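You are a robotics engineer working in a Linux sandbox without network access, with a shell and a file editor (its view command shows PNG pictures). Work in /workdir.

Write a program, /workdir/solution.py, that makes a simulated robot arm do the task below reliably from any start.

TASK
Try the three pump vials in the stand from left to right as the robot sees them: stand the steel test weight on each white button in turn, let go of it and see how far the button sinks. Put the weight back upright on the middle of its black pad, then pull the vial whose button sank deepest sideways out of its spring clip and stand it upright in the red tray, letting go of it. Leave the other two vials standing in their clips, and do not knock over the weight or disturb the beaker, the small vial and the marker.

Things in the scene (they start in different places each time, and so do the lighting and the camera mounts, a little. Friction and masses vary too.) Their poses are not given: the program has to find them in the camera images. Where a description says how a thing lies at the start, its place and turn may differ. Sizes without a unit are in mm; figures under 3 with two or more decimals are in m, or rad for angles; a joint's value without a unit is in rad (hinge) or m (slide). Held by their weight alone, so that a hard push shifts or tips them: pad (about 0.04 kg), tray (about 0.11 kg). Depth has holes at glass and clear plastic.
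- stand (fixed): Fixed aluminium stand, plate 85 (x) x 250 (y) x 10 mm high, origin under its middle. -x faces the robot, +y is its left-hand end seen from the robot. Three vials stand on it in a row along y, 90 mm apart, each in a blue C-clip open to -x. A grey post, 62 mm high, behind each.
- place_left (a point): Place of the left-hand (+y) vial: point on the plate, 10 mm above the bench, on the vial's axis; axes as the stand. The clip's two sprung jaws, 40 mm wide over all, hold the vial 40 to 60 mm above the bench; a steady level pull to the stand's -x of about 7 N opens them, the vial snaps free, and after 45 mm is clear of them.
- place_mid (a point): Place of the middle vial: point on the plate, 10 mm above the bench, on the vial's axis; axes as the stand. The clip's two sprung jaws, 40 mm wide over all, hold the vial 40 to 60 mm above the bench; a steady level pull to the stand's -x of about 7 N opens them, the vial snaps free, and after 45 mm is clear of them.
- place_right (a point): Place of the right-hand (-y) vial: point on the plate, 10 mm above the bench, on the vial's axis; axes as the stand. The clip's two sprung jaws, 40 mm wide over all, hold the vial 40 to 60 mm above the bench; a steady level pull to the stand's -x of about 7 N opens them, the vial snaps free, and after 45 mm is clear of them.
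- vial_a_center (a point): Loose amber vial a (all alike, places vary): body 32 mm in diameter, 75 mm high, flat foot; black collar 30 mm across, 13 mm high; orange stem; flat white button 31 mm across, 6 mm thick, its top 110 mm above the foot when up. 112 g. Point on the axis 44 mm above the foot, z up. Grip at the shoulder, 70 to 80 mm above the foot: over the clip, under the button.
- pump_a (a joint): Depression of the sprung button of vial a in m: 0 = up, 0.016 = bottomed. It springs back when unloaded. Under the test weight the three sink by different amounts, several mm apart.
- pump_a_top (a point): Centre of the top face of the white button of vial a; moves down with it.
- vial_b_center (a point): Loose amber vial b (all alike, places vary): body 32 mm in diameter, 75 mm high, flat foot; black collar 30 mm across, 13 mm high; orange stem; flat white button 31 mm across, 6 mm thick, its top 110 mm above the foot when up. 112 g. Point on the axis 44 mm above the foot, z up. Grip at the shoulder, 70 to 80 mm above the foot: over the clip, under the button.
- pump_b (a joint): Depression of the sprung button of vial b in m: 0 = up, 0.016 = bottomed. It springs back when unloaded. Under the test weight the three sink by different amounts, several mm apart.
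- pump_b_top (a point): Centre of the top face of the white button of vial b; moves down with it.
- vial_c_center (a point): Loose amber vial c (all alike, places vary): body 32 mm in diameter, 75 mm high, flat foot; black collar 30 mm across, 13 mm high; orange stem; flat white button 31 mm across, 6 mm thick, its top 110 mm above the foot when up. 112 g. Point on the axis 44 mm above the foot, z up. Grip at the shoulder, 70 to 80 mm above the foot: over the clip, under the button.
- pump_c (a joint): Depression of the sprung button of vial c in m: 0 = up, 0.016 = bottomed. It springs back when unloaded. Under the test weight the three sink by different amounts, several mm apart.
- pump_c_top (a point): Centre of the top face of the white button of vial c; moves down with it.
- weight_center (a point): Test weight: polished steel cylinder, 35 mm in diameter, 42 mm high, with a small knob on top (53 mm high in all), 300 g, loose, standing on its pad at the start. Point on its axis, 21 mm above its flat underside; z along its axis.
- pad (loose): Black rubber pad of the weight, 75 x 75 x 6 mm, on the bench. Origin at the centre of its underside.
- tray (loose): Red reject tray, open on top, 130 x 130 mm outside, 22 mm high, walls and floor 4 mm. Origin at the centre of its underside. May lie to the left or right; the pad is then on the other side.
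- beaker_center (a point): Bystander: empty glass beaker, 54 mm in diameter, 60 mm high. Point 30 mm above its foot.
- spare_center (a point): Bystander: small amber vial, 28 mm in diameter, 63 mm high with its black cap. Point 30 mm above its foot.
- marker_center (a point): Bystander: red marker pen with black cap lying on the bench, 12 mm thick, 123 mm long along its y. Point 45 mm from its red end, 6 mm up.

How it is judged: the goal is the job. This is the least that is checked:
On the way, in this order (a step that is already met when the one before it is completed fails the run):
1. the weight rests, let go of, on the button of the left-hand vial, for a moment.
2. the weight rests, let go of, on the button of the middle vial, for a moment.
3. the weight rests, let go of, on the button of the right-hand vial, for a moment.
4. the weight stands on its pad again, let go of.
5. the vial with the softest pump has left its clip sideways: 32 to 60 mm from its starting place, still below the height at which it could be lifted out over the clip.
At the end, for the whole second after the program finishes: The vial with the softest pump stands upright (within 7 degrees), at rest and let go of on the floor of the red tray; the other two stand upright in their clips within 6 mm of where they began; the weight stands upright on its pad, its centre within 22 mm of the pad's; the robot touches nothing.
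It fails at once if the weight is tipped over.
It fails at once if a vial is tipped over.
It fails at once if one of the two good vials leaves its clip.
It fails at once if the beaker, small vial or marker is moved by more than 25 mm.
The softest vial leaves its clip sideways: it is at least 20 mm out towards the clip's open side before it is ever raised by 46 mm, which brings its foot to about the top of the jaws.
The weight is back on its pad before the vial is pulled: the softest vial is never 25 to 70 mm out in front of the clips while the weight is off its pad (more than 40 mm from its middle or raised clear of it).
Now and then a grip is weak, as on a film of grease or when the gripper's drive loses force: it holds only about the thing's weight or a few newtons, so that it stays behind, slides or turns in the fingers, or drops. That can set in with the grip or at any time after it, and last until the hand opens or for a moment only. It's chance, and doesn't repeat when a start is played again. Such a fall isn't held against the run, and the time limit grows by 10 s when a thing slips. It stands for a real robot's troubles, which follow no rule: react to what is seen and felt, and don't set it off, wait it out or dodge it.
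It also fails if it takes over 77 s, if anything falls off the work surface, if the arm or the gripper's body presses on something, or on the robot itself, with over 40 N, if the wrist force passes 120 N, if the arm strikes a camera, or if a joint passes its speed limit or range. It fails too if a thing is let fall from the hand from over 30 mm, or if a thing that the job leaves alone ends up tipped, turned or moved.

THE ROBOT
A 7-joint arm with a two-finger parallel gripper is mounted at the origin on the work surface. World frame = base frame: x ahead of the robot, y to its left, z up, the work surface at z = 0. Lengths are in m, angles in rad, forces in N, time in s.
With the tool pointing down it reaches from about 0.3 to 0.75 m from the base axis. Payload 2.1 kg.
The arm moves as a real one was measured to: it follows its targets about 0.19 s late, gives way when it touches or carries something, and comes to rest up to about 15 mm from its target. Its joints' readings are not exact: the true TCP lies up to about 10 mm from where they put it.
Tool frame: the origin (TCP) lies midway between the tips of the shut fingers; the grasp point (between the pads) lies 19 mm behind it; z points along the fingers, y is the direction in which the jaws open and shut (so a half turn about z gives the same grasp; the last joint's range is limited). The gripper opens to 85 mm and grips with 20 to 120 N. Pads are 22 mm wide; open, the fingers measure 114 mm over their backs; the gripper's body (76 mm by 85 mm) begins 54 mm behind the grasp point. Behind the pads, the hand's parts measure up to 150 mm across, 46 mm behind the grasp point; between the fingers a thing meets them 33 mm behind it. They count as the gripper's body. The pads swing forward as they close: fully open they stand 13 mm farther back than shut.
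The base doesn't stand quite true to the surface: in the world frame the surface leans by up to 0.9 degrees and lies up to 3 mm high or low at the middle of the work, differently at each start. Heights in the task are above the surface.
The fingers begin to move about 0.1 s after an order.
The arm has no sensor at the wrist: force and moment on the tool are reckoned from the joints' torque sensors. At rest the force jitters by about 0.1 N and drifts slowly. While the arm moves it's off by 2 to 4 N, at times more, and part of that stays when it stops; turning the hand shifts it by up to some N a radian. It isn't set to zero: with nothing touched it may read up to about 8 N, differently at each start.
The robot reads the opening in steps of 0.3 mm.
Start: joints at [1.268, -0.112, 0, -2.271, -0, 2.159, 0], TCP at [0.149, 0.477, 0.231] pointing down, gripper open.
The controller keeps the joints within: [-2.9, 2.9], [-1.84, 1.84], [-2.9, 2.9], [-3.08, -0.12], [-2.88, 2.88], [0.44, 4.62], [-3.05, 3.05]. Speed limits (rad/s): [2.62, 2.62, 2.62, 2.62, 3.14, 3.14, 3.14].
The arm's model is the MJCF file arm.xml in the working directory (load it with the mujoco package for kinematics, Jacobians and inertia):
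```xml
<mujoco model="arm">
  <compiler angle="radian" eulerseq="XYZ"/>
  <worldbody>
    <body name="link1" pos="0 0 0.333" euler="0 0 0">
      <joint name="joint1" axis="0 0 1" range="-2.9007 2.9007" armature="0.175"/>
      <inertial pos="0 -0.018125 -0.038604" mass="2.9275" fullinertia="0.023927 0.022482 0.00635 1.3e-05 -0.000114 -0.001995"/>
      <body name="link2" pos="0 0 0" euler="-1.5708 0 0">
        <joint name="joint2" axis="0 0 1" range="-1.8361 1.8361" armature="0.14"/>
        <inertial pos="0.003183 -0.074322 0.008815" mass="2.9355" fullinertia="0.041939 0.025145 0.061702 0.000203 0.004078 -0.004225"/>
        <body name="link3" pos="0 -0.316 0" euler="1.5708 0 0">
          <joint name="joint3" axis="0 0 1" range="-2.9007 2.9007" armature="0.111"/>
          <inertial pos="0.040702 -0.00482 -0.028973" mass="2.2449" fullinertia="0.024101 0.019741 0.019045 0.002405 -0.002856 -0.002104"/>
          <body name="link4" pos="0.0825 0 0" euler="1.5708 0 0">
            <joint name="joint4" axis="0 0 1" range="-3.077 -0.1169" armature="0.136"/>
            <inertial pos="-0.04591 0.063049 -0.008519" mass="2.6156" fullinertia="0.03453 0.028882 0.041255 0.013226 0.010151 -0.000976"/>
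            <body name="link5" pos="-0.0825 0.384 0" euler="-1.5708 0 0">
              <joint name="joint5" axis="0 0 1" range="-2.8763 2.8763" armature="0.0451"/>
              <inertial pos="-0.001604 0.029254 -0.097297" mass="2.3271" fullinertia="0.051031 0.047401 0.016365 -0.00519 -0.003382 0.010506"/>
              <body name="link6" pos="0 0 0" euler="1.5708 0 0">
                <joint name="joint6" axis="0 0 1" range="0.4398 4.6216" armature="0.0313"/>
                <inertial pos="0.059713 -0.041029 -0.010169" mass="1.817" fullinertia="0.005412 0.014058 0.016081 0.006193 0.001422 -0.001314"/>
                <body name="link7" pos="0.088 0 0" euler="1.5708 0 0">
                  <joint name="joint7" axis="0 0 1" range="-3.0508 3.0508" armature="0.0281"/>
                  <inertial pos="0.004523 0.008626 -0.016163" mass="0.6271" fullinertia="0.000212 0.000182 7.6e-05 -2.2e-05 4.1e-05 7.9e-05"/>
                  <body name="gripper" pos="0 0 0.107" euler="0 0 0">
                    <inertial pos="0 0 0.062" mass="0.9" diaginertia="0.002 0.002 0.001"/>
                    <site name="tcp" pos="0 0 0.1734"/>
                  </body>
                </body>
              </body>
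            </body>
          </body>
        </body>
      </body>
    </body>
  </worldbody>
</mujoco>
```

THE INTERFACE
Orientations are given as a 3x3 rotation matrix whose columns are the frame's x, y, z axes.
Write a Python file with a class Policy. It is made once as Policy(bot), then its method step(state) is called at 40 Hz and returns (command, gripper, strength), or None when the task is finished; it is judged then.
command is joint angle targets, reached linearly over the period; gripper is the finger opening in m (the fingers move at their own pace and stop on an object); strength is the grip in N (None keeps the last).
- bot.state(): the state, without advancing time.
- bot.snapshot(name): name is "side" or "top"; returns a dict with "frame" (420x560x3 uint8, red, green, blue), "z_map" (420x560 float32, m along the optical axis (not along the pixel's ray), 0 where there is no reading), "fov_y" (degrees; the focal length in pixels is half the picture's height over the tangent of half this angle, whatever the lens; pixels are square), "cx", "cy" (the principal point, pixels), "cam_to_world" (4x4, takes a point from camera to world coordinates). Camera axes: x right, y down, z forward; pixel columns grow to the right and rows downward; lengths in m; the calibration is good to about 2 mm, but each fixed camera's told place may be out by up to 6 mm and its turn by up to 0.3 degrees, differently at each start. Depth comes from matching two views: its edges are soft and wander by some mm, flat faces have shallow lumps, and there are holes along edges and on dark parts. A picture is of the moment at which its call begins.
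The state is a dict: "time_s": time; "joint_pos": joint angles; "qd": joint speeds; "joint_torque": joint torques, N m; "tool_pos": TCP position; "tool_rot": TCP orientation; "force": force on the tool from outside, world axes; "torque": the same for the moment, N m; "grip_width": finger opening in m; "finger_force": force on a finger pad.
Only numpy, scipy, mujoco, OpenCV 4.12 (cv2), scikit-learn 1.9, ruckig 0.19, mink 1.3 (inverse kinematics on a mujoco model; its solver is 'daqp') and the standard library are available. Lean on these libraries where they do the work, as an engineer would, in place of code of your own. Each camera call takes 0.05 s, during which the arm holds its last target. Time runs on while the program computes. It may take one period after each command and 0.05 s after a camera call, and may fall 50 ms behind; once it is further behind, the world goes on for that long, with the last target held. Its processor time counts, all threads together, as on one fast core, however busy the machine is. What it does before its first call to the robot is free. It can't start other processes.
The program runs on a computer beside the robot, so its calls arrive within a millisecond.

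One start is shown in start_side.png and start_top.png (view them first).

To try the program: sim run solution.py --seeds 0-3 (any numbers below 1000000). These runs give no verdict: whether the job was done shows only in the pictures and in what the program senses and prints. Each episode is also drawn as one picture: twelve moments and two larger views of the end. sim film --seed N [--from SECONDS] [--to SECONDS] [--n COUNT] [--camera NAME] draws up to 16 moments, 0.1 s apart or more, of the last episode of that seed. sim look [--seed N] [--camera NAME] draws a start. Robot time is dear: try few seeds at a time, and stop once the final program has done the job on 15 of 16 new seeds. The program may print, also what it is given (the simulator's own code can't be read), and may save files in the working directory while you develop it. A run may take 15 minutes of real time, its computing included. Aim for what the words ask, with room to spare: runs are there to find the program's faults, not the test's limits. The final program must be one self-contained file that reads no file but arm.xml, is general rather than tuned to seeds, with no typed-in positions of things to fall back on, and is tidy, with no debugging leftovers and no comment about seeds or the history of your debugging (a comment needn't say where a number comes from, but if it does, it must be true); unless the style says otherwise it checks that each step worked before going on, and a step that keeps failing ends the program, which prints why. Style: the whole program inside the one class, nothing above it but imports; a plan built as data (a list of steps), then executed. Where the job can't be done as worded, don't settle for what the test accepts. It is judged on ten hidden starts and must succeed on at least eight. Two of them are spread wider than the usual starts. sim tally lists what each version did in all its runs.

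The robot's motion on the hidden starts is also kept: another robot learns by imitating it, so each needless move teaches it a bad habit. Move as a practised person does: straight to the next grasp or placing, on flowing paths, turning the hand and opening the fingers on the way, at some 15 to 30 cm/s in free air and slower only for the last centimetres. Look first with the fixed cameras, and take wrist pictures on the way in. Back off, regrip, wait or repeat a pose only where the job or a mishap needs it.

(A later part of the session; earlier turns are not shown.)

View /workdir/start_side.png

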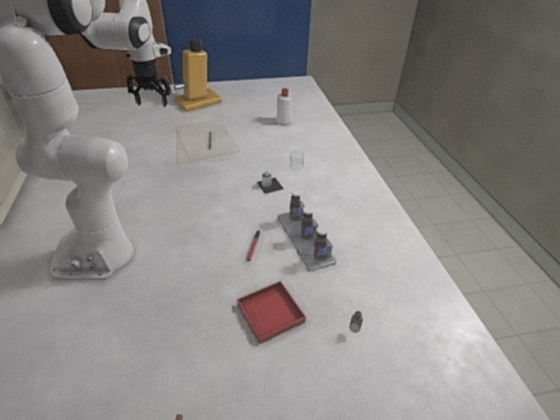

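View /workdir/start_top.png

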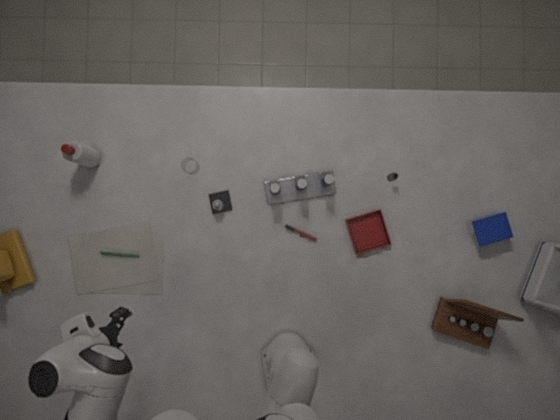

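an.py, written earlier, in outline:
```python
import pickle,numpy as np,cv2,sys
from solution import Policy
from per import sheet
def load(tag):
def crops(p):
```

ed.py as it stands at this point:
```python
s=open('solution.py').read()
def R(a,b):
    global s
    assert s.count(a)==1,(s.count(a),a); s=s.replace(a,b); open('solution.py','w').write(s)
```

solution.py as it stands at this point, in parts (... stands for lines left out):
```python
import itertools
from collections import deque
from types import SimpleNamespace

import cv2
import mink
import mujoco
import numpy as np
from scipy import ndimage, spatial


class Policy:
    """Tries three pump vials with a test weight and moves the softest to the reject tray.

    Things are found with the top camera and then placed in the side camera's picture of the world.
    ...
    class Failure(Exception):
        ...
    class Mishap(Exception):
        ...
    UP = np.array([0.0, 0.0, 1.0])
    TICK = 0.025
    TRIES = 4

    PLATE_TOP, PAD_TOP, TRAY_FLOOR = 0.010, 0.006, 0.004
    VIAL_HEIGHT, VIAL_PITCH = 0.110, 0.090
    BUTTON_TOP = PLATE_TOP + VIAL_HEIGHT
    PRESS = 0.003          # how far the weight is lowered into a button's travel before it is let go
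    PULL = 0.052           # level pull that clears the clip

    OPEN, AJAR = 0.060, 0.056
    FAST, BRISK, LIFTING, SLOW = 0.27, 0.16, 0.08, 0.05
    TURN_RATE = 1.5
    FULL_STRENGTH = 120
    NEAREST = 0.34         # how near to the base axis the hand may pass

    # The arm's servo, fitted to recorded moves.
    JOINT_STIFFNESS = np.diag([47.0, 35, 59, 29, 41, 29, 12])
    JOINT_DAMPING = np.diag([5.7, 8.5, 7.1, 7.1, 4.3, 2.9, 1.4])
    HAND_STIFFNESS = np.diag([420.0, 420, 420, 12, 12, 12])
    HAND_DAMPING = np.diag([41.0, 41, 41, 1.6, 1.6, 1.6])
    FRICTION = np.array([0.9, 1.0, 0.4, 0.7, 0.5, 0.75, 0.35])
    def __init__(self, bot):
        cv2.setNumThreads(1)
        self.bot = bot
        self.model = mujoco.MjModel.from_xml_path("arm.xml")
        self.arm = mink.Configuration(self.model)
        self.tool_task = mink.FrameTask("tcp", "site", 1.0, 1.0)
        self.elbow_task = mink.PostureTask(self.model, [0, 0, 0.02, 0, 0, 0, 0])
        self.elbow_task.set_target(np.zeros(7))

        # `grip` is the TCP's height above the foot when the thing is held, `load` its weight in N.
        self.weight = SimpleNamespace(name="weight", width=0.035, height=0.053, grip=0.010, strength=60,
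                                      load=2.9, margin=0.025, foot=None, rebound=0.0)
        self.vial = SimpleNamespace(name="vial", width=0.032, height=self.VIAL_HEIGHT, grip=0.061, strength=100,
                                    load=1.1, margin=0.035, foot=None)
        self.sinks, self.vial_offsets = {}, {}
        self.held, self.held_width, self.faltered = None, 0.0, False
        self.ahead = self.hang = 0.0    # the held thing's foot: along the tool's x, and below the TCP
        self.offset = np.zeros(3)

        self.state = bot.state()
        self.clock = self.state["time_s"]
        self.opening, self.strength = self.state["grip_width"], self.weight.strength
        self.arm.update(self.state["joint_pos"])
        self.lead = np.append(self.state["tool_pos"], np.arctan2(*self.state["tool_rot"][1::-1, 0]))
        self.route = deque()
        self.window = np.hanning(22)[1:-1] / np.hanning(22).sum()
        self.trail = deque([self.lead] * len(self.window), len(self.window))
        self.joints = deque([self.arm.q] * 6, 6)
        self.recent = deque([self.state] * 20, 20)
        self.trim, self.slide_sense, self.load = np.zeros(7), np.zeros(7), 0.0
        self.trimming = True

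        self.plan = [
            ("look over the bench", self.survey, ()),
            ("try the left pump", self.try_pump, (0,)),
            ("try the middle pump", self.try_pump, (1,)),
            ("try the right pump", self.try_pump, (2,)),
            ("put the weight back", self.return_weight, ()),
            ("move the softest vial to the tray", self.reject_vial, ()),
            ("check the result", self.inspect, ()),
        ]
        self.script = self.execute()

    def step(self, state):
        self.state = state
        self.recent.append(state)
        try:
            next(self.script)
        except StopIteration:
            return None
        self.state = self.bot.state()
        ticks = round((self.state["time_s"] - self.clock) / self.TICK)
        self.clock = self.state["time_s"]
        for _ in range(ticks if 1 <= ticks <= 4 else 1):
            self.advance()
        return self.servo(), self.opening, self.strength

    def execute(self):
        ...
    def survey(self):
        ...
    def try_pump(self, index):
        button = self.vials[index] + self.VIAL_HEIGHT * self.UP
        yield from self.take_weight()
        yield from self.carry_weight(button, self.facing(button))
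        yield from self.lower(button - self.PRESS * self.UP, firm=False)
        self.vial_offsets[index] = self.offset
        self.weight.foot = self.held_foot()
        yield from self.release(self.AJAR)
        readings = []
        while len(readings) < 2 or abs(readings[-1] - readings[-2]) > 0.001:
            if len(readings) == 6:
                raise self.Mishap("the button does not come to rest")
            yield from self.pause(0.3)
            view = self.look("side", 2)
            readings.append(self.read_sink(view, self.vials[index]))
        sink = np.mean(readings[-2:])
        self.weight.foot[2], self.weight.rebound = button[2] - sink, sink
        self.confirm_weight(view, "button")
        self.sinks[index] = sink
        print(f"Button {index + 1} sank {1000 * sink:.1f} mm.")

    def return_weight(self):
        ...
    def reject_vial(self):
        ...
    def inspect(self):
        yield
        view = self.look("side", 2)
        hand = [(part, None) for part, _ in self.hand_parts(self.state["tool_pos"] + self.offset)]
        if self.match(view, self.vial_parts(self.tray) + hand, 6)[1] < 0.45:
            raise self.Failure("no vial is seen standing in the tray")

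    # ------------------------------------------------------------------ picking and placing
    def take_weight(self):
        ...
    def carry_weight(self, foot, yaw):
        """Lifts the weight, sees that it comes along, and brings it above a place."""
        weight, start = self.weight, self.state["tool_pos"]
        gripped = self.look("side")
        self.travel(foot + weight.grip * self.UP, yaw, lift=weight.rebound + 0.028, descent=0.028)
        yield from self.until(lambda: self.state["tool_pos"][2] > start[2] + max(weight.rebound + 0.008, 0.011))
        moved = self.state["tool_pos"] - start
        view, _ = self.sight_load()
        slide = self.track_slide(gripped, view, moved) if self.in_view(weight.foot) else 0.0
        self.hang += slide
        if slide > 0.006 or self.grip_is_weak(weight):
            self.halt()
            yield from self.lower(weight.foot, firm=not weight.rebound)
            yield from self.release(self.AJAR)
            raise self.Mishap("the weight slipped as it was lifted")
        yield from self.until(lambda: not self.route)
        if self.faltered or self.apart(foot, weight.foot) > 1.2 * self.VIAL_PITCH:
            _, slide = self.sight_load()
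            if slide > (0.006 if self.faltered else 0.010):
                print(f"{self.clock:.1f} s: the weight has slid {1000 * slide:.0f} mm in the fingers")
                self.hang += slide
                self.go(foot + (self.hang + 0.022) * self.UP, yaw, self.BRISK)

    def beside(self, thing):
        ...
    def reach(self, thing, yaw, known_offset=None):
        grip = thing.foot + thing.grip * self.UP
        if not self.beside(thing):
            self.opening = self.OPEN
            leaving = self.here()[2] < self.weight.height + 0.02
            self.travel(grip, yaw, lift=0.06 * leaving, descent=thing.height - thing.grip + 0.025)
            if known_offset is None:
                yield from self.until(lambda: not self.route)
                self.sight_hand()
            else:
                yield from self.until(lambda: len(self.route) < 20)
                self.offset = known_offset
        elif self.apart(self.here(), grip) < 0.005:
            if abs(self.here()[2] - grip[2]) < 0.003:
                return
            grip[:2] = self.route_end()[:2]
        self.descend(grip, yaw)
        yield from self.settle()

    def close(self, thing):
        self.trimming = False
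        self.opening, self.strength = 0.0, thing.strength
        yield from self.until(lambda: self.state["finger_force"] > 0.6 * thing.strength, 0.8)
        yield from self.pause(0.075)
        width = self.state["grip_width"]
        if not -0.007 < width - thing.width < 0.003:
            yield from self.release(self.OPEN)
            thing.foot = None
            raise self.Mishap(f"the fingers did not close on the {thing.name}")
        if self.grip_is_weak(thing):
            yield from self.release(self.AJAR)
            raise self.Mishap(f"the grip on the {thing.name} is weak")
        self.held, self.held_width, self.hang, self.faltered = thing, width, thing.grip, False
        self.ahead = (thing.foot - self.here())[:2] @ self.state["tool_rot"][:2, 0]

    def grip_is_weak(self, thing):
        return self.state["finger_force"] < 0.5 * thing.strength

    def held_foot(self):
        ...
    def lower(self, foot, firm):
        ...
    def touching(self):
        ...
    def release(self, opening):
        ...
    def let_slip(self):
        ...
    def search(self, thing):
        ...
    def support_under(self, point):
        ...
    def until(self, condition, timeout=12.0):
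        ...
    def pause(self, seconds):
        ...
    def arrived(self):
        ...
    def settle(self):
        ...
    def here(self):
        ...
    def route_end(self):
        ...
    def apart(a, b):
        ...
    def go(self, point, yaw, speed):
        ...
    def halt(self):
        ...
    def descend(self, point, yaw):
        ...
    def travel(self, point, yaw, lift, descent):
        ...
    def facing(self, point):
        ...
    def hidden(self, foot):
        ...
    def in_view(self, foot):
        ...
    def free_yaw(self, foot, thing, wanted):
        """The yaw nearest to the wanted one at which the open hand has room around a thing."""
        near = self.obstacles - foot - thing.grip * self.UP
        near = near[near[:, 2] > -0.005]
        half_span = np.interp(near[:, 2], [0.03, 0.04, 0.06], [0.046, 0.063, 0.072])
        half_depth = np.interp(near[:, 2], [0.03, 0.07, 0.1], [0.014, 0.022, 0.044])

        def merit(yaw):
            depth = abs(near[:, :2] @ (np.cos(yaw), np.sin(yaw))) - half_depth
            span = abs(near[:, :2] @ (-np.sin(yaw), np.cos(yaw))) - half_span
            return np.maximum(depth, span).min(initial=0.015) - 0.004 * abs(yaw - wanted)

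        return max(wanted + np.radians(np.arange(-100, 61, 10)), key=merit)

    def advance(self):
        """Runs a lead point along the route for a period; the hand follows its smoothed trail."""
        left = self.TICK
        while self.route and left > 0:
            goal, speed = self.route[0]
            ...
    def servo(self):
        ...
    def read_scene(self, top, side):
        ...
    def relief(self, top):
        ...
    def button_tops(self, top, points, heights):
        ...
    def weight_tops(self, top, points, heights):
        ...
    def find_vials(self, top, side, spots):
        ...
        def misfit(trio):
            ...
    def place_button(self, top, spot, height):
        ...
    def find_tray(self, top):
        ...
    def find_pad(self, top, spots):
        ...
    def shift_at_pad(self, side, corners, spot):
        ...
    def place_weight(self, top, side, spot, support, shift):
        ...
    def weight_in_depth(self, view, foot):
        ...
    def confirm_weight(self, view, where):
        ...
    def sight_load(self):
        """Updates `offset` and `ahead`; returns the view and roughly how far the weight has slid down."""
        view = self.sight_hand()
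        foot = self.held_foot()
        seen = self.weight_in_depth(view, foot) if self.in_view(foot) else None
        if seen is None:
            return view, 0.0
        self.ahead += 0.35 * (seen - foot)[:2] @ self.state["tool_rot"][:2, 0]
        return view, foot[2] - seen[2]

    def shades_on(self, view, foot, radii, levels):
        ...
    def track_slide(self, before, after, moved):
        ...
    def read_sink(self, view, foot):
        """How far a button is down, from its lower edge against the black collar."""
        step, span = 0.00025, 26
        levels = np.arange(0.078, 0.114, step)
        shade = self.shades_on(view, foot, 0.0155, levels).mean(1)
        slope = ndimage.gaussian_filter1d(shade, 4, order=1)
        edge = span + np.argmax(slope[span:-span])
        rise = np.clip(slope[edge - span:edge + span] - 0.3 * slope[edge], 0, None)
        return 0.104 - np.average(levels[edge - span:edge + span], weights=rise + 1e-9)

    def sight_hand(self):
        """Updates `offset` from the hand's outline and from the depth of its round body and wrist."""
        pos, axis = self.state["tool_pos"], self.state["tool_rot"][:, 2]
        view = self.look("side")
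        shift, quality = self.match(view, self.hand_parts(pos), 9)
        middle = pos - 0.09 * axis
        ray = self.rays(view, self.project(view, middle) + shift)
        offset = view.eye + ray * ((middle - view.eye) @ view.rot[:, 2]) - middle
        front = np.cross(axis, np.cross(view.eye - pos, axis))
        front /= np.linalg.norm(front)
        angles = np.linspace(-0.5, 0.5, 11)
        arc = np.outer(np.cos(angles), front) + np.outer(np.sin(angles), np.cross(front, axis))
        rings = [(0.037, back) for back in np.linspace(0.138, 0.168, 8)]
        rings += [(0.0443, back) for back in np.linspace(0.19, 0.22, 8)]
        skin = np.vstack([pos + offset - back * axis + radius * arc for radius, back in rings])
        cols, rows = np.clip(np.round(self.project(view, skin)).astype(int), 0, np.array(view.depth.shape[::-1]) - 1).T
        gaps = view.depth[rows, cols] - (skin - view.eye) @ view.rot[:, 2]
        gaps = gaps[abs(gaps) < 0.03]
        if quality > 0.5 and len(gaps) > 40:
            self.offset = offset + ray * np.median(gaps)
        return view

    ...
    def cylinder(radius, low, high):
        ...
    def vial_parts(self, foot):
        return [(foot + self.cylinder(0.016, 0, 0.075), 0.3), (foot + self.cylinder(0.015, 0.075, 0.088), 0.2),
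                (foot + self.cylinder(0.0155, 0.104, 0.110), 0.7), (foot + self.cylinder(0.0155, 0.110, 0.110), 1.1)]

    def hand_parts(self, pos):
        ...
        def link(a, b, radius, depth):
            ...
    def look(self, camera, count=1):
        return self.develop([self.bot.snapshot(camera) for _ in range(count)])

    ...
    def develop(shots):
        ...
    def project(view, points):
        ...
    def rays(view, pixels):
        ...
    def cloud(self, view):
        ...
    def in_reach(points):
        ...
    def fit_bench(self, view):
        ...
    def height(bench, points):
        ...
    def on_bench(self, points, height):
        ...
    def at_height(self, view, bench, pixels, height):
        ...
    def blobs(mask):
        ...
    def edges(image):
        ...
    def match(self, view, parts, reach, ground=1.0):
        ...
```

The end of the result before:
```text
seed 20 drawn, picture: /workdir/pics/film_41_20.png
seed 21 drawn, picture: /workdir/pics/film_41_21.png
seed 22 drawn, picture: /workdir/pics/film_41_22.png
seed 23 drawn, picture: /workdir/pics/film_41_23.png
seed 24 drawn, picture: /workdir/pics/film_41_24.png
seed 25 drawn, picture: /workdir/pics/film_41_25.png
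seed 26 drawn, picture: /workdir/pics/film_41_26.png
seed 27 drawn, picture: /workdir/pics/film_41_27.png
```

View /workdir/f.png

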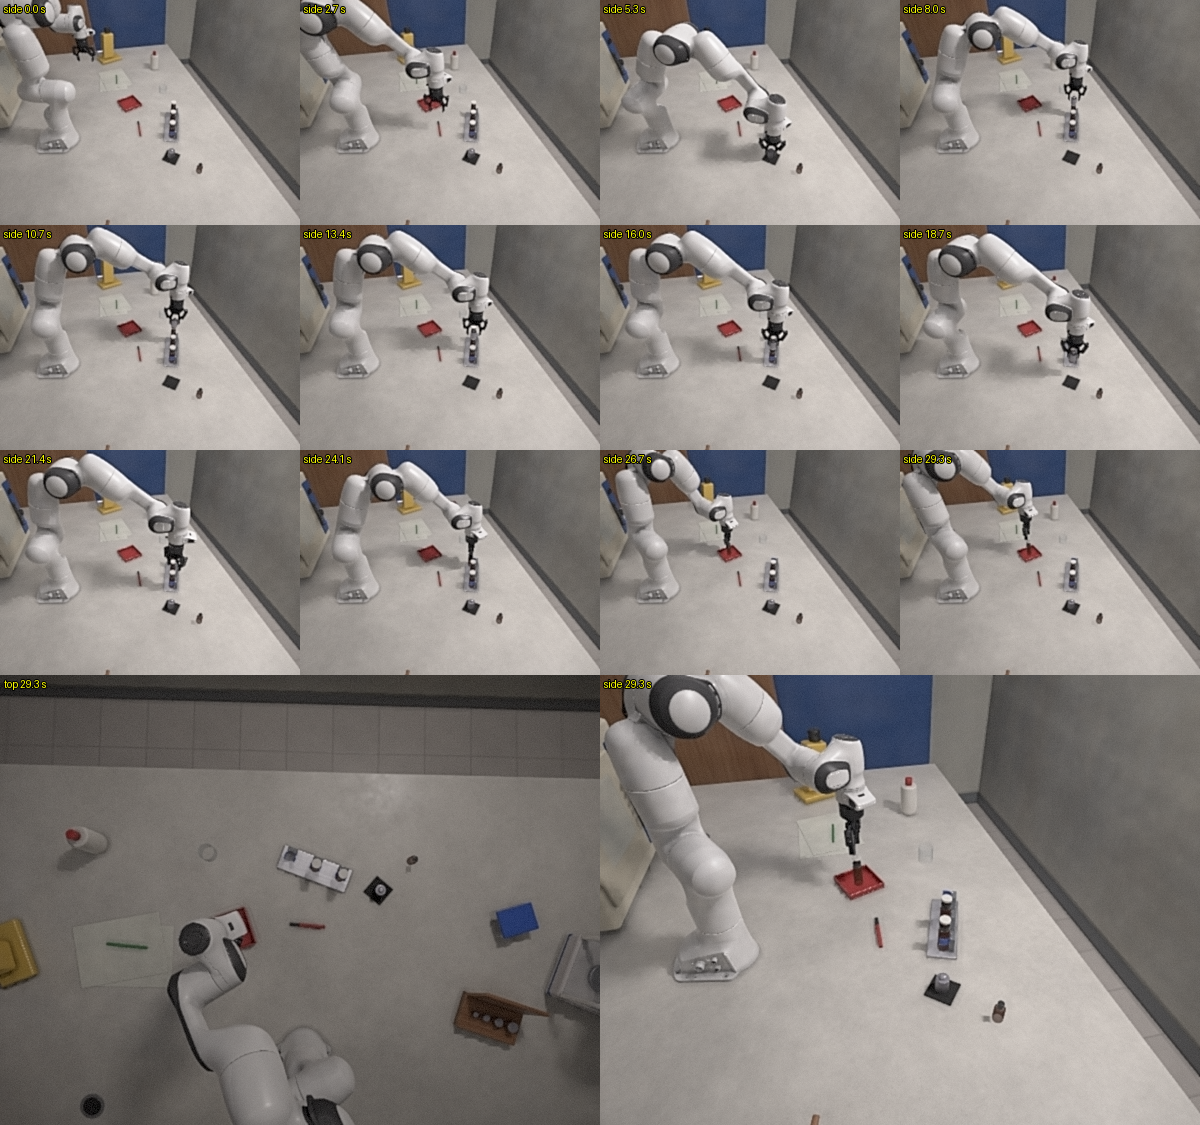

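```bash
cd /workdir; python - <<'E'
from an import *
import glob
from scipy import ndimage,signal
p=load('48426')
for l in p.log[:-1]:
    if 11.1<l[0]['time_s']<11.35 or 17.95<l[0]['time_s']<18.2: print('%.2f %.1f'%(l[0]['time_s'],l[0]['finger_force']),l[1][2])
for f in sorted(glob.glob('data/r*.pkl')):
    p=load(f[6:-4]);S=[s for s in p.sn if s['who'][0]=='try_pump'];o=[]
    for i in range(3):
        v=p.develop([s['shot'] for s in S if p.apart(s['st']['tool_pos'],p.vials[i])<.03][-2:]);z=np.arange(.078,.114,.00025)
        sl=ndimage.gaussian_filter1d(p.shades_on(v,p.vials[i],.0155,z).mean(1),4,order=1)[26:-26];k=signal.find_peaks(sl,height=.08*sl.max())[0]
        o.append(' '.join('%.1f:%.1f'%(104-z[26+j]*1e3,sl[j]*4) for j in k).ljust(32))
    print(*o)
E
```

```text
11.11 60.0 60
11.13 60.0 60
11.16 55.7 60
11.18 45.9 60
11.21 42.5 60
11.23 41.2 60
11.26 40.7 60
11.28 40.5 60
11.31 40.4 60
11.33 40.4 60
17.96 60.4 60
17.98 47.9 60
18.01 43.9 60
18.03 42.4 60
18.06 41.9 60
18.08 41.7 60
18.11 41.6 60
18.18 41.6 60
5.7:12.1                         12.7:10.4 -1.0:5.6               8.5:15.5                        
4.7:15.1                         7.7:14.1                         12.7:13.6 2.0:1.7               
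7.2:17.6                         4.5:15.4                         12.0:14.5                       
12.2:13.6                        7.2:15.2                         4.2:18.5                        
6.5:21.4                         4.2:19.9                         11.7:22.2                       
8.7:14.1                         12.2:12.0                        5.2:14.8                        
11.5:11.5                        6.5:14.3                         3.2:15.6                        
12.7:8.2 -0.3:2.0                3.2:8.6                          7.2:10.2
```

```bash
cd /workdir; python - <<'E'
from an import *
import glob
for f in sorted(glob.glob('data/r*.pkl')):
    p=load(f[6:-4]);L=p.log[:-1];o={}
    for i,l in enumerate(L):
        if i>30 and all(a[1][1]==0 for a in L[i-18:i+1]): o.setdefault(l[1][2],[]).append((l[0]['finger_force'],l[0]['grip_width']*1e3))
    print(f,{k:(np.min(v,0),np.max(v,0)) for k,v in o.items()})
E
python - <<'E'
from ed import R
R("from scipy import ndimage, spatial","from scipy import ndimage, signal, spatial")
R('''        edge = span + np.argmax(slope[span:-span])
''','''        # The lowest strong edge counts: the weight's shadow on the button may add another above it.
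        peaks, _ = signal.find_peaks(slope[span:-span], height=0.5 * slope[span:-span].max())
        if not len(peaks):
            raise self.Mishap("the button's edge is not seen")
        edge = span + peaks[0]
''')
R("0.104, 0.110), 0.7)","0.104, 0.110), 0.55)")
R("PRESS = 0.003 ","PRESS = 0.005 ")
R("grip=0.010, strength=60","grip=0.010, strength=80")
R('''        yield from self.until(lambda: self.state["finger_force"] > 0.6 * thing.strength, 0.8)''','''        yield from self.until(lambda: not self.grip_is_weak(thing), 0.8)''')
R('< 0.5 * thing.strength','< 0.8 * thing.strength')
R('''        return max(wanted + np.radians(np.arange(-100, 61, 10)), key=merit)
''','''        yaws = wanted + np.radians(np.arange(-90, 81, 10))
        return max(yaws[abs(yaws - np.arctan2(foot[1], foot[0])) < self.WRIST_RANGE], key=merit)
''')
R("    TURN_RATE = 1.5\n","    TURN_RATE, WRIST_RANGE = 1.5, 2.85\n")
R('''                self.sight_hand()
            else:''','''                if not any(self.sight_hand(self.look("side")) for _ in range(self.TRIES)):
                    raise self.Failure("the side camera does not show the hand")
            else:''')
R('''    def sight_hand(self):
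        """Updates `offset` from the hand's outline and from the depth of its round body and wrist."""
        pos, axis = self.state["tool_pos"], self.state["tool_rot"][:, 2]
        view = self.look("side")
''','''    def sight_hand(self, view):
        """Updates `offset` from the hand's outline and the depth of its round body; says whether it was seen."""
        pos, axis = self.state["tool_pos"], self.state["tool_rot"][:, 2]
''')
R('''        if quality > 0.5 and len(gaps) > 40:
            self.offset = offset + ray * np.median(gaps)
        return view
''','''        if quality < 0.45 or len(gaps) < 30:
            return False
        self.offset = offset + ray * np.median(gaps)
        return True
''')
R('''        view = self.sight_hand()
''','''        view = self.look("side")
        self.sight_hand(view)
''')
R('''        return self.develop([self.bot.snapshot(camera) for _ in range(count)])''','''        self.state = self.bot.state()
        return self.develop([self.bot.snapshot(camera) for _ in range(count)])''')
R('''        moved = self.state["tool_pos"] - start
        view, _ = self.sight_load()
''','''        view, _ = self.sight_load()
        moved = self.state["tool_pos"] - start
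''')
R('''        yield
        view = self.look("side", 2)
        hand''','''        view = self.look("side", 2)
        hand''')
R('''            raise self.Failure("no vial is seen standing in the tray")
''','''            raise self.Failure("no vial is seen standing in the tray")
        yield
''')
E
sed -n 1,330p solution.py; awk 'length>120' solution.py
```

```text
data/r13302.pkl {60: (array([59.8, 33.6]), array([65.1, 33.6])), 100: (array([98.7, 28.1]), array([99.8, 28.1]))}
data/r15839.pkl {60: (array([59.8, 33.6]), array([62.2, 33.9])), 100: (array([98.9, 28.4]), array([102.8,  28.4]))}
data/r26389.pkl {60: (array([59.9, 33.6]), array([63. , 33.6])), 100: (array([98.8, 28.1]), array([99.4, 28.1]))}
data/r48426.pkl {60: (array([40. , 33.6]), array([61.1, 33.9])), 100: (array([98.8, 28.1]), array([102.8,  28.1]))}
data/r61405.pkl {60: (array([59.8, 33.6]), array([64.3, 33.6])), 100: (array([98.7, 28.4]), array([100.2,  28.4]))}
data/r70483.pkl {60: (array([35.5, 33.6]), array([62. , 34.2])), 120: (array([26.6, 32.1]), array([124.1,  34.2])), 100: (array([98.7, 28.1]), array([100.3,  28.1]))}
data/r70882.pkl {60: (array([59.8, 33.6]), array([62.9, 33.9])), 100: (array([98.7, 28.1]), array([100.5,  28.1]))}
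data/r86745.pkl {60: (array([59.9, 33.6]), array([64.4, 33.6])), 100: (array([98.7, 28.1]), array([105. ,  28.4]))}
import itertools
from collections import deque
from types import SimpleNamespace

import cv2
import mink
import mujoco
import numpy as np
from scipy import ndimage, signal, spatial


class Policy:
    """Tries three pump vials with a test weight and moves the softest to the reject tray.

    Things are found with the top camera and then placed in the side camera's picture of the world.
    The hand is sighted with the side camera too, so the errors of camera and arm drop out: `offset`
    is where that camera sees the TCP less where the joints put it. A thing's place is that of the
    middle of its underside, its foot. Steps are generators that yield once a control period.
    """

    class Failure(Exception):
        """The job cannot go on."""

    class Mishap(Exception):
        """A step went wrong and may be tried again."""

    UP = np.array([0.0, 0.0, 1.0])
    TICK = 0.025
    TRIES = 4

    PLATE_TOP, PAD_TOP, TRAY_FLOOR = 0.010, 0.006, 0.004
    VIAL_HEIGHT, VIAL_PITCH = 0.110, 0.090
    BUTTON_TOP = PLATE_TOP + VIAL_HEIGHT
    PRESS = 0.005          # how far the weight is lowered into a button's travel before it is let go
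    PULL = 0.052           # level pull that clears the clip

    OPEN, AJAR = 0.060, 0.056
    FAST, BRISK, LIFTING, SLOW = 0.27, 0.16, 0.08, 0.05
    TURN_RATE, WRIST_RANGE = 1.5, 2.85
    FULL_STRENGTH = 120
    NEAREST = 0.34         # how near to the base axis the hand may pass

    # The arm's servo, fitted to recorded moves.
    JOINT_STIFFNESS = np.diag([47.0, 35, 59, 29, 41, 29, 12])
    JOINT_DAMPING = np.diag([5.7, 8.5, 7.1, 7.1, 4.3, 2.9, 1.4])
    HAND_STIFFNESS = np.diag([420.0, 420, 420, 12, 12, 12])
    HAND_DAMPING = np.diag([41.0, 41, 41, 1.6, 1.6, 1.6])
    FRICTION = np.array([0.9, 1.0, 0.4, 0.7, 0.5, 0.75, 0.35])

    def __init__(self, bot):
        cv2.setNumThreads(1)
        self.bot = bot
        self.model = mujoco.MjModel.from_xml_path("arm.xml")
        self.arm = mink.Configuration(self.model)
        self.tool_task = mink.FrameTask("tcp", "site", 1.0, 1.0)
        self.elbow_task = mink.PostureTask(self.model, [0, 0, 0.02, 0, 0, 0, 0])
        self.elbow_task.set_target(np.zeros(7))

        # `grip` is the TCP's height above the foot when the thing is held, `load` its weight in N.
        self.weight = SimpleNamespace(name="weight", width=0.035, height=0.053, grip=0.010, strength=80,
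                                      load=2.9, margin=0.025, foot=None, rebound=0.0)
        self.vial = SimpleNamespace(name="vial", width=0.032, height=self.VIAL_HEIGHT, grip=0.061, strength=100,
                                    load=1.1, margin=0.035, foot=None)
        self.sinks, self.vial_offsets = {}, {}
        self.held, self.held_width, self.faltered = None, 0.0, False
        self.ahead = self.hang = 0.0    # the held thing's foot: along the tool's x, and below the TCP
        self.offset = np.zeros(3)

        self.state = bot.state()
        self.clock = self.state["time_s"]
        self.opening, self.strength = self.state["grip_width"], self.weight.strength
        self.arm.update(self.state["joint_pos"])
        self.lead = np.append(self.state["tool_pos"], np.arctan2(*self.state["tool_rot"][1::-1, 0]))
        self.route = deque()
        self.window = np.hanning(22)[1:-1] / np.hanning(22).sum()
        self.trail = deque([self.lead] * len(self.window), len(self.window))
        self.joints = deque([self.arm.q] * 6, 6)
        self.recent = deque([self.state] * 20, 20)
        self.trim, self.slide_sense, self.load = np.zeros(7), np.zeros(7), 0.0
        self.trimming = True

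        self.plan = [
            ("look over the bench", self.survey, ()),
            ("try the left pump", self.try_pump, (0,)),
            ("try the middle pump", self.try_pump, (1,)),
            ("try the right pump", self.try_pump, (2,)),
            ("put the weight back", self.return_weight, ()),
            ("move the softest vial to the tray", self.reject_vial, ()),
            ("check the result", self.inspect, ()),
        ]
        self.script = self.execute()

    def step(self, state):
        self.state = state
        self.recent.append(state)
        try:
            next(self.script)
        except StopIteration:
            return None
        self.state = self.bot.state()
        ticks = round((self.state["time_s"] - self.clock) / self.TICK)
        self.clock = self.state["time_s"]
        for _ in range(ticks if 1 <= ticks <= 4 else 1):
            self.advance()
        return self.servo(), self.opening, self.strength

    def execute(self):
        for name, action, args in self.plan:
            try:
                for _ in range(self.TRIES):
                    try:
                        yield from action(*args)
                        break
                    except self.Mishap as mishap:
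                        print(f"{self.clock:.1f} s, {name}: {mishap}")
                else:
                    raise self.Failure(f"it went wrong {self.TRIES} times")
            except self.Failure as why:
                print(f"Stopped, could not {name}: {why}")
                return
        print("Done.")

    # ------------------------------------------------------------------ steps of the plan

    def survey(self):
        self.read_scene(self.look("top", 2), self.look("side", 2))
        yield

    def try_pump(self, index):
        button = self.vials[index] + self.VIAL_HEIGHT * self.UP
        yield from self.take_weight()
        yield from self.carry_weight(button, self.facing(button))
        yield from self.lower(button - self.PRESS * self.UP, firm=False)
        self.vial_offsets[index] = self.offset
        self.weight.foot = self.held_foot()
        yield from self.release(self.AJAR)
        readings = []
        while len(readings) < 2 or abs(readings[-1] - readings[-2]) > 0.001:
            if len(readings) == 6:
                raise self.Mishap("the button does not come to rest")
            yield from self.pause(0.3)
            view = self.look("side", 2)
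            readings.append(self.read_sink(view, self.vials[index]))
        sink = np.mean(readings[-2:])
        self.weight.foot[2], self.weight.rebound = button[2] - sink, sink
        self.confirm_weight(view, "button")
        self.sinks[index] = sink
        print(f"Button {index + 1} sank {1000 * sink:.1f} mm.")

    def return_weight(self):
        weight = self.weight
        if weight.foot is None:
            yield from self.search(weight)
        if self.apart(weight.foot, self.pad) > 0.008:
            yield from self.take_weight()
            yield from self.carry_weight(self.pad, self.free_yaw(self.pad, weight, self.facing(self.pad)))
            yield from self.lower(self.pad, firm=True)
            yield from self.release(self.OPEN)
            weight.foot, weight.rebound = self.pad, 0.0
            if self.in_view(self.pad):
                self.confirm_weight(self.look("side"), "pad")
        self.obstacles = np.vstack([self.obstacles, self.pad + self.cylinder(0.0175, 0.042, 0.053)])
        self.softest = max(self.sinks, key=self.sinks.get)
        self.vial.foot = self.vials[self.softest]
        self.obstacles = self.obstacles[self.apart(self.obstacles, self.vial.foot) > 0.024]

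    def reject_vial(self):
        vial, place = self.vial, self.vials[self.softest]
        if vial.foot is None:
            yield from self.search(vial)
        clipped = self.apart(vial.foot, place) < 0.015
        yaw = np.arctan2(*-self.out[1::-1])
        yield from self.reach(vial, yaw if clipped else self.free_yaw(vial.foot, vial, yaw),
                              self.vial_offsets[self.softest] if clipped else None)
        yield from self.close(vial)
        if clipped:
            self.go(place + (vial.grip + 0.003) * self.UP + self.PULL * self.out, yaw, 0.07)
        yaw = self.free_yaw(self.tray, vial, self.lead[3])
        self.travel(self.tray + vial.grip * self.UP, yaw, lift=0.02, descent=0.045)
        start = self.here()
        yield from self.until(lambda: self.faltered or np.linalg.norm(self.here() - start) > 0.008)
        if self.faltered:
            self.halt()
            self.go(start, self.lead[3], self.SLOW)
            yield from self.settle()
            yield from self.release(self.OPEN)
            raise self.Mishap("the grip on the vial gave way")
        yield from self.until(lambda: not self.route)
        yield from self.lower(self.tray, firm=True)
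        yield from self.release(self.OPEN)
        self.go(self.here() + 0.075 * self.UP, yaw, self.BRISK)
        yield from self.settle()

    def inspect(self):
        view = self.look("side", 2)
        hand = [(part, None) for part, _ in self.hand_parts(self.state["tool_pos"] + self.offset)]
        if self.match(view, self.vial_parts(self.tray) + hand, 6)[1] < 0.45:
            raise self.Failure("no vial is seen standing in the tray")
        yield

    # ------------------------------------------------------------------ picking and placing

    def take_weight(self):
        weight = self.weight
        if weight.foot is None:
            yield from self.search(weight)
        yaw = self.lead[3] if self.beside(weight) else self.free_yaw(weight.foot, weight, self.facing(weight.foot))
        yield from self.reach(weight, yaw)
        yield from self.close(weight)

    def carry_weight(self, foot, yaw):
        """Lifts the weight, sees that it comes along, and brings it above a place."""
        weight, start = self.weight, self.state["tool_pos"]
        gripped = self.look("side")
        self.travel(foot + weight.grip * self.UP, yaw, lift=weight.rebound + 0.028, descent=0.028)
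        yield from self.until(lambda: self.state["tool_pos"][2] > start[2] + max(weight.rebound + 0.008, 0.011))
        view, _ = self.sight_load()
        moved = self.state["tool_pos"] - start
        slide = self.track_slide(gripped, view, moved) if self.in_view(weight.foot) else 0.0
        self.hang += slide
        if slide > 0.006 or self.grip_is_weak(weight):
            self.halt()
            yield from self.lower(weight.foot, firm=not weight.rebound)
            yield from self.release(self.AJAR)
            raise self.Mishap("the weight slipped as it was lifted")
        yield from self.until(lambda: not self.route)
        if self.faltered or self.apart(foot, weight.foot) > 1.2 * self.VIAL_PITCH:
            _, slide = self.sight_load()
            if slide > (0.006 if self.faltered else 0.010):
                print(f"{self.clock:.1f} s: the weight has slid {1000 * slide:.0f} mm in the fingers")
                self.hang += slide
                self.go(foot + (self.hang + 0.022) * self.UP, yaw, self.BRISK)

    def beside(self, thing):
        """Whether the hand is already down at a thing or straight above it."""
        return self.apart(self.here(), thing.foot) < 0.045 and self.here()[2] < thing.foot[2] + thing.height + 0.03

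    def reach(self, thing, yaw, known_offset=None):
        grip = thing.foot + thing.grip * self.UP
        if not self.beside(thing):
            self.opening = self.OPEN
            leaving = self.here()[2] < self.weight.height + 0.02
            self.travel(grip, yaw, lift=0.06 * leaving, descent=thing.height - thing.grip + 0.025)
            if known_offset is None:
                yield from self.until(lambda: not self.route)
                if not any(self.sight_hand(self.look("side")) for _ in range(self.TRIES)):
                    raise self.Failure("the side camera does not show the hand")
            else:
                yield from self.until(lambda: len(self.route) < 20)
                self.offset = known_offset
        elif self.apart(self.here(), grip) < 0.005:
            if abs(self.here()[2] - grip[2]) < 0.003:
                return
            grip[:2] = self.route_end()[:2]
        self.descend(grip, yaw)
        yield from self.settle()

    def close(self, thing):
        self.trimming = False
        self.opening, self.strength = 0.0, thing.strength
        yield from self.until(lambda: not self.grip_is_weak(thing), 0.8)
        yield from self.pause(0.075)
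        width = self.state["grip_width"]
        if not -0.007 < width - thing.width < 0.003:
            yield from self.release(self.OPEN)
            thing.foot = None
            raise self.Mishap(f"the fingers did not close on the {thing.name}")
        if self.grip_is_weak(thing):
            yield from self.release(self.AJAR)
            raise self.Mishap(f"the grip on the {thing.name} is weak")
        self.held, self.held_width, self.hang, self.faltered = thing, width, thing.grip, False
        self.ahead = (thing.foot - self.here())[:2] @ self.state["tool_rot"][:2, 0]

    def grip_is_weak(self, thing):
        return self.state["finger_force"] < 0.8 * thing.strength

    def held_foot(self):
        return self.here() + self.ahead * self.state["tool_rot"][:, 0] - self.hang * self.UP

    def lower(self, foot, firm):
        """Lowers the held thing to a place; onto a firm one, until it is felt to stand."""
        yaw = self.route[-1][0][3] if self.route else self.lead[3]
        spot = foot + self.hang * self.UP - self.ahead * np.array([np.cos(yaw), np.sin(yaw), 0])
        self.descend(spot, yaw)
        if firm:
            self.go(spot - 0.02 * self.UP, yaw, 0.03)
        yield from self.until(lambda: self.touching() or self.arrived())
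        if self.touching():
            self.halt()
            self.trimming = False
        elif firm:
            raise self.Failure(f"nothing is felt under the {self.held.name}")
        else:
            yield from self.settle()

    def touching(self):
        """Whether the hand has stopped short on its way down and is being pushed up."""
        push = [state["force"][2] for state in self.recent]
        sunk = self.recent[-3]["tool_pos"][2] - self.recent[-1]["tool_pos"][2]
        falling = self.trail[8][2] - self.trail[4][2] < -0.001
        return falling and sunk < 0.0005 and min(push[-2:]) - np.median(push[:-4]) > 2.5

    def release(self, opening):
        self.held, self.opening, self.trimming = None, opening, False
        yield from self.until(lambda: self.state["grip_width"] > opening - 0.006, 1.0)

    def let_slip(self):
        """The thing has left the fingers: it stands where it stood, or has to be searched for."""
        thing = self.held
        if self.apart(self.here(), thing.foot) < (0.035 if thing is self.vial else 0.008):
            self.halt()
        else:
            self.route.clear()
            thing.foot = None
        yield from self.release(self.OPEN)
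        raise self.Mishap(f"the {thing.name} slipped out of the fingers")

    def search(self, thing):
        """Swings the arm out of the top camera's way and looks for a thing that was lost."""
        yield from self.settle()
        lost_at = self.here()
        bearing = np.arctan2(lost_at[1], lost_at[0]) + 0.8
        aside = np.array([0.38 * np.cos(bearing), 0.38 * np.sin(bearing), 0.24])
        self.travel(aside, self.lead[3], lift=0.06, descent=0.0)
        yield from self.settle()
        top, side = self.look("top", 2), self.look("side", 2)
        points, heights = self.relief(top)
        if thing is self.vial:
            others = np.delete(self.vials, self.softest, axis=0)
            spots = [spot for spot in self.button_tops(top, points, heights)
        pixels = np.round(self.project(view, foot + 0.02 * self.UP)).astype(int) + np.argwhere(np.ones((21, 51))) - (10, 25)
```

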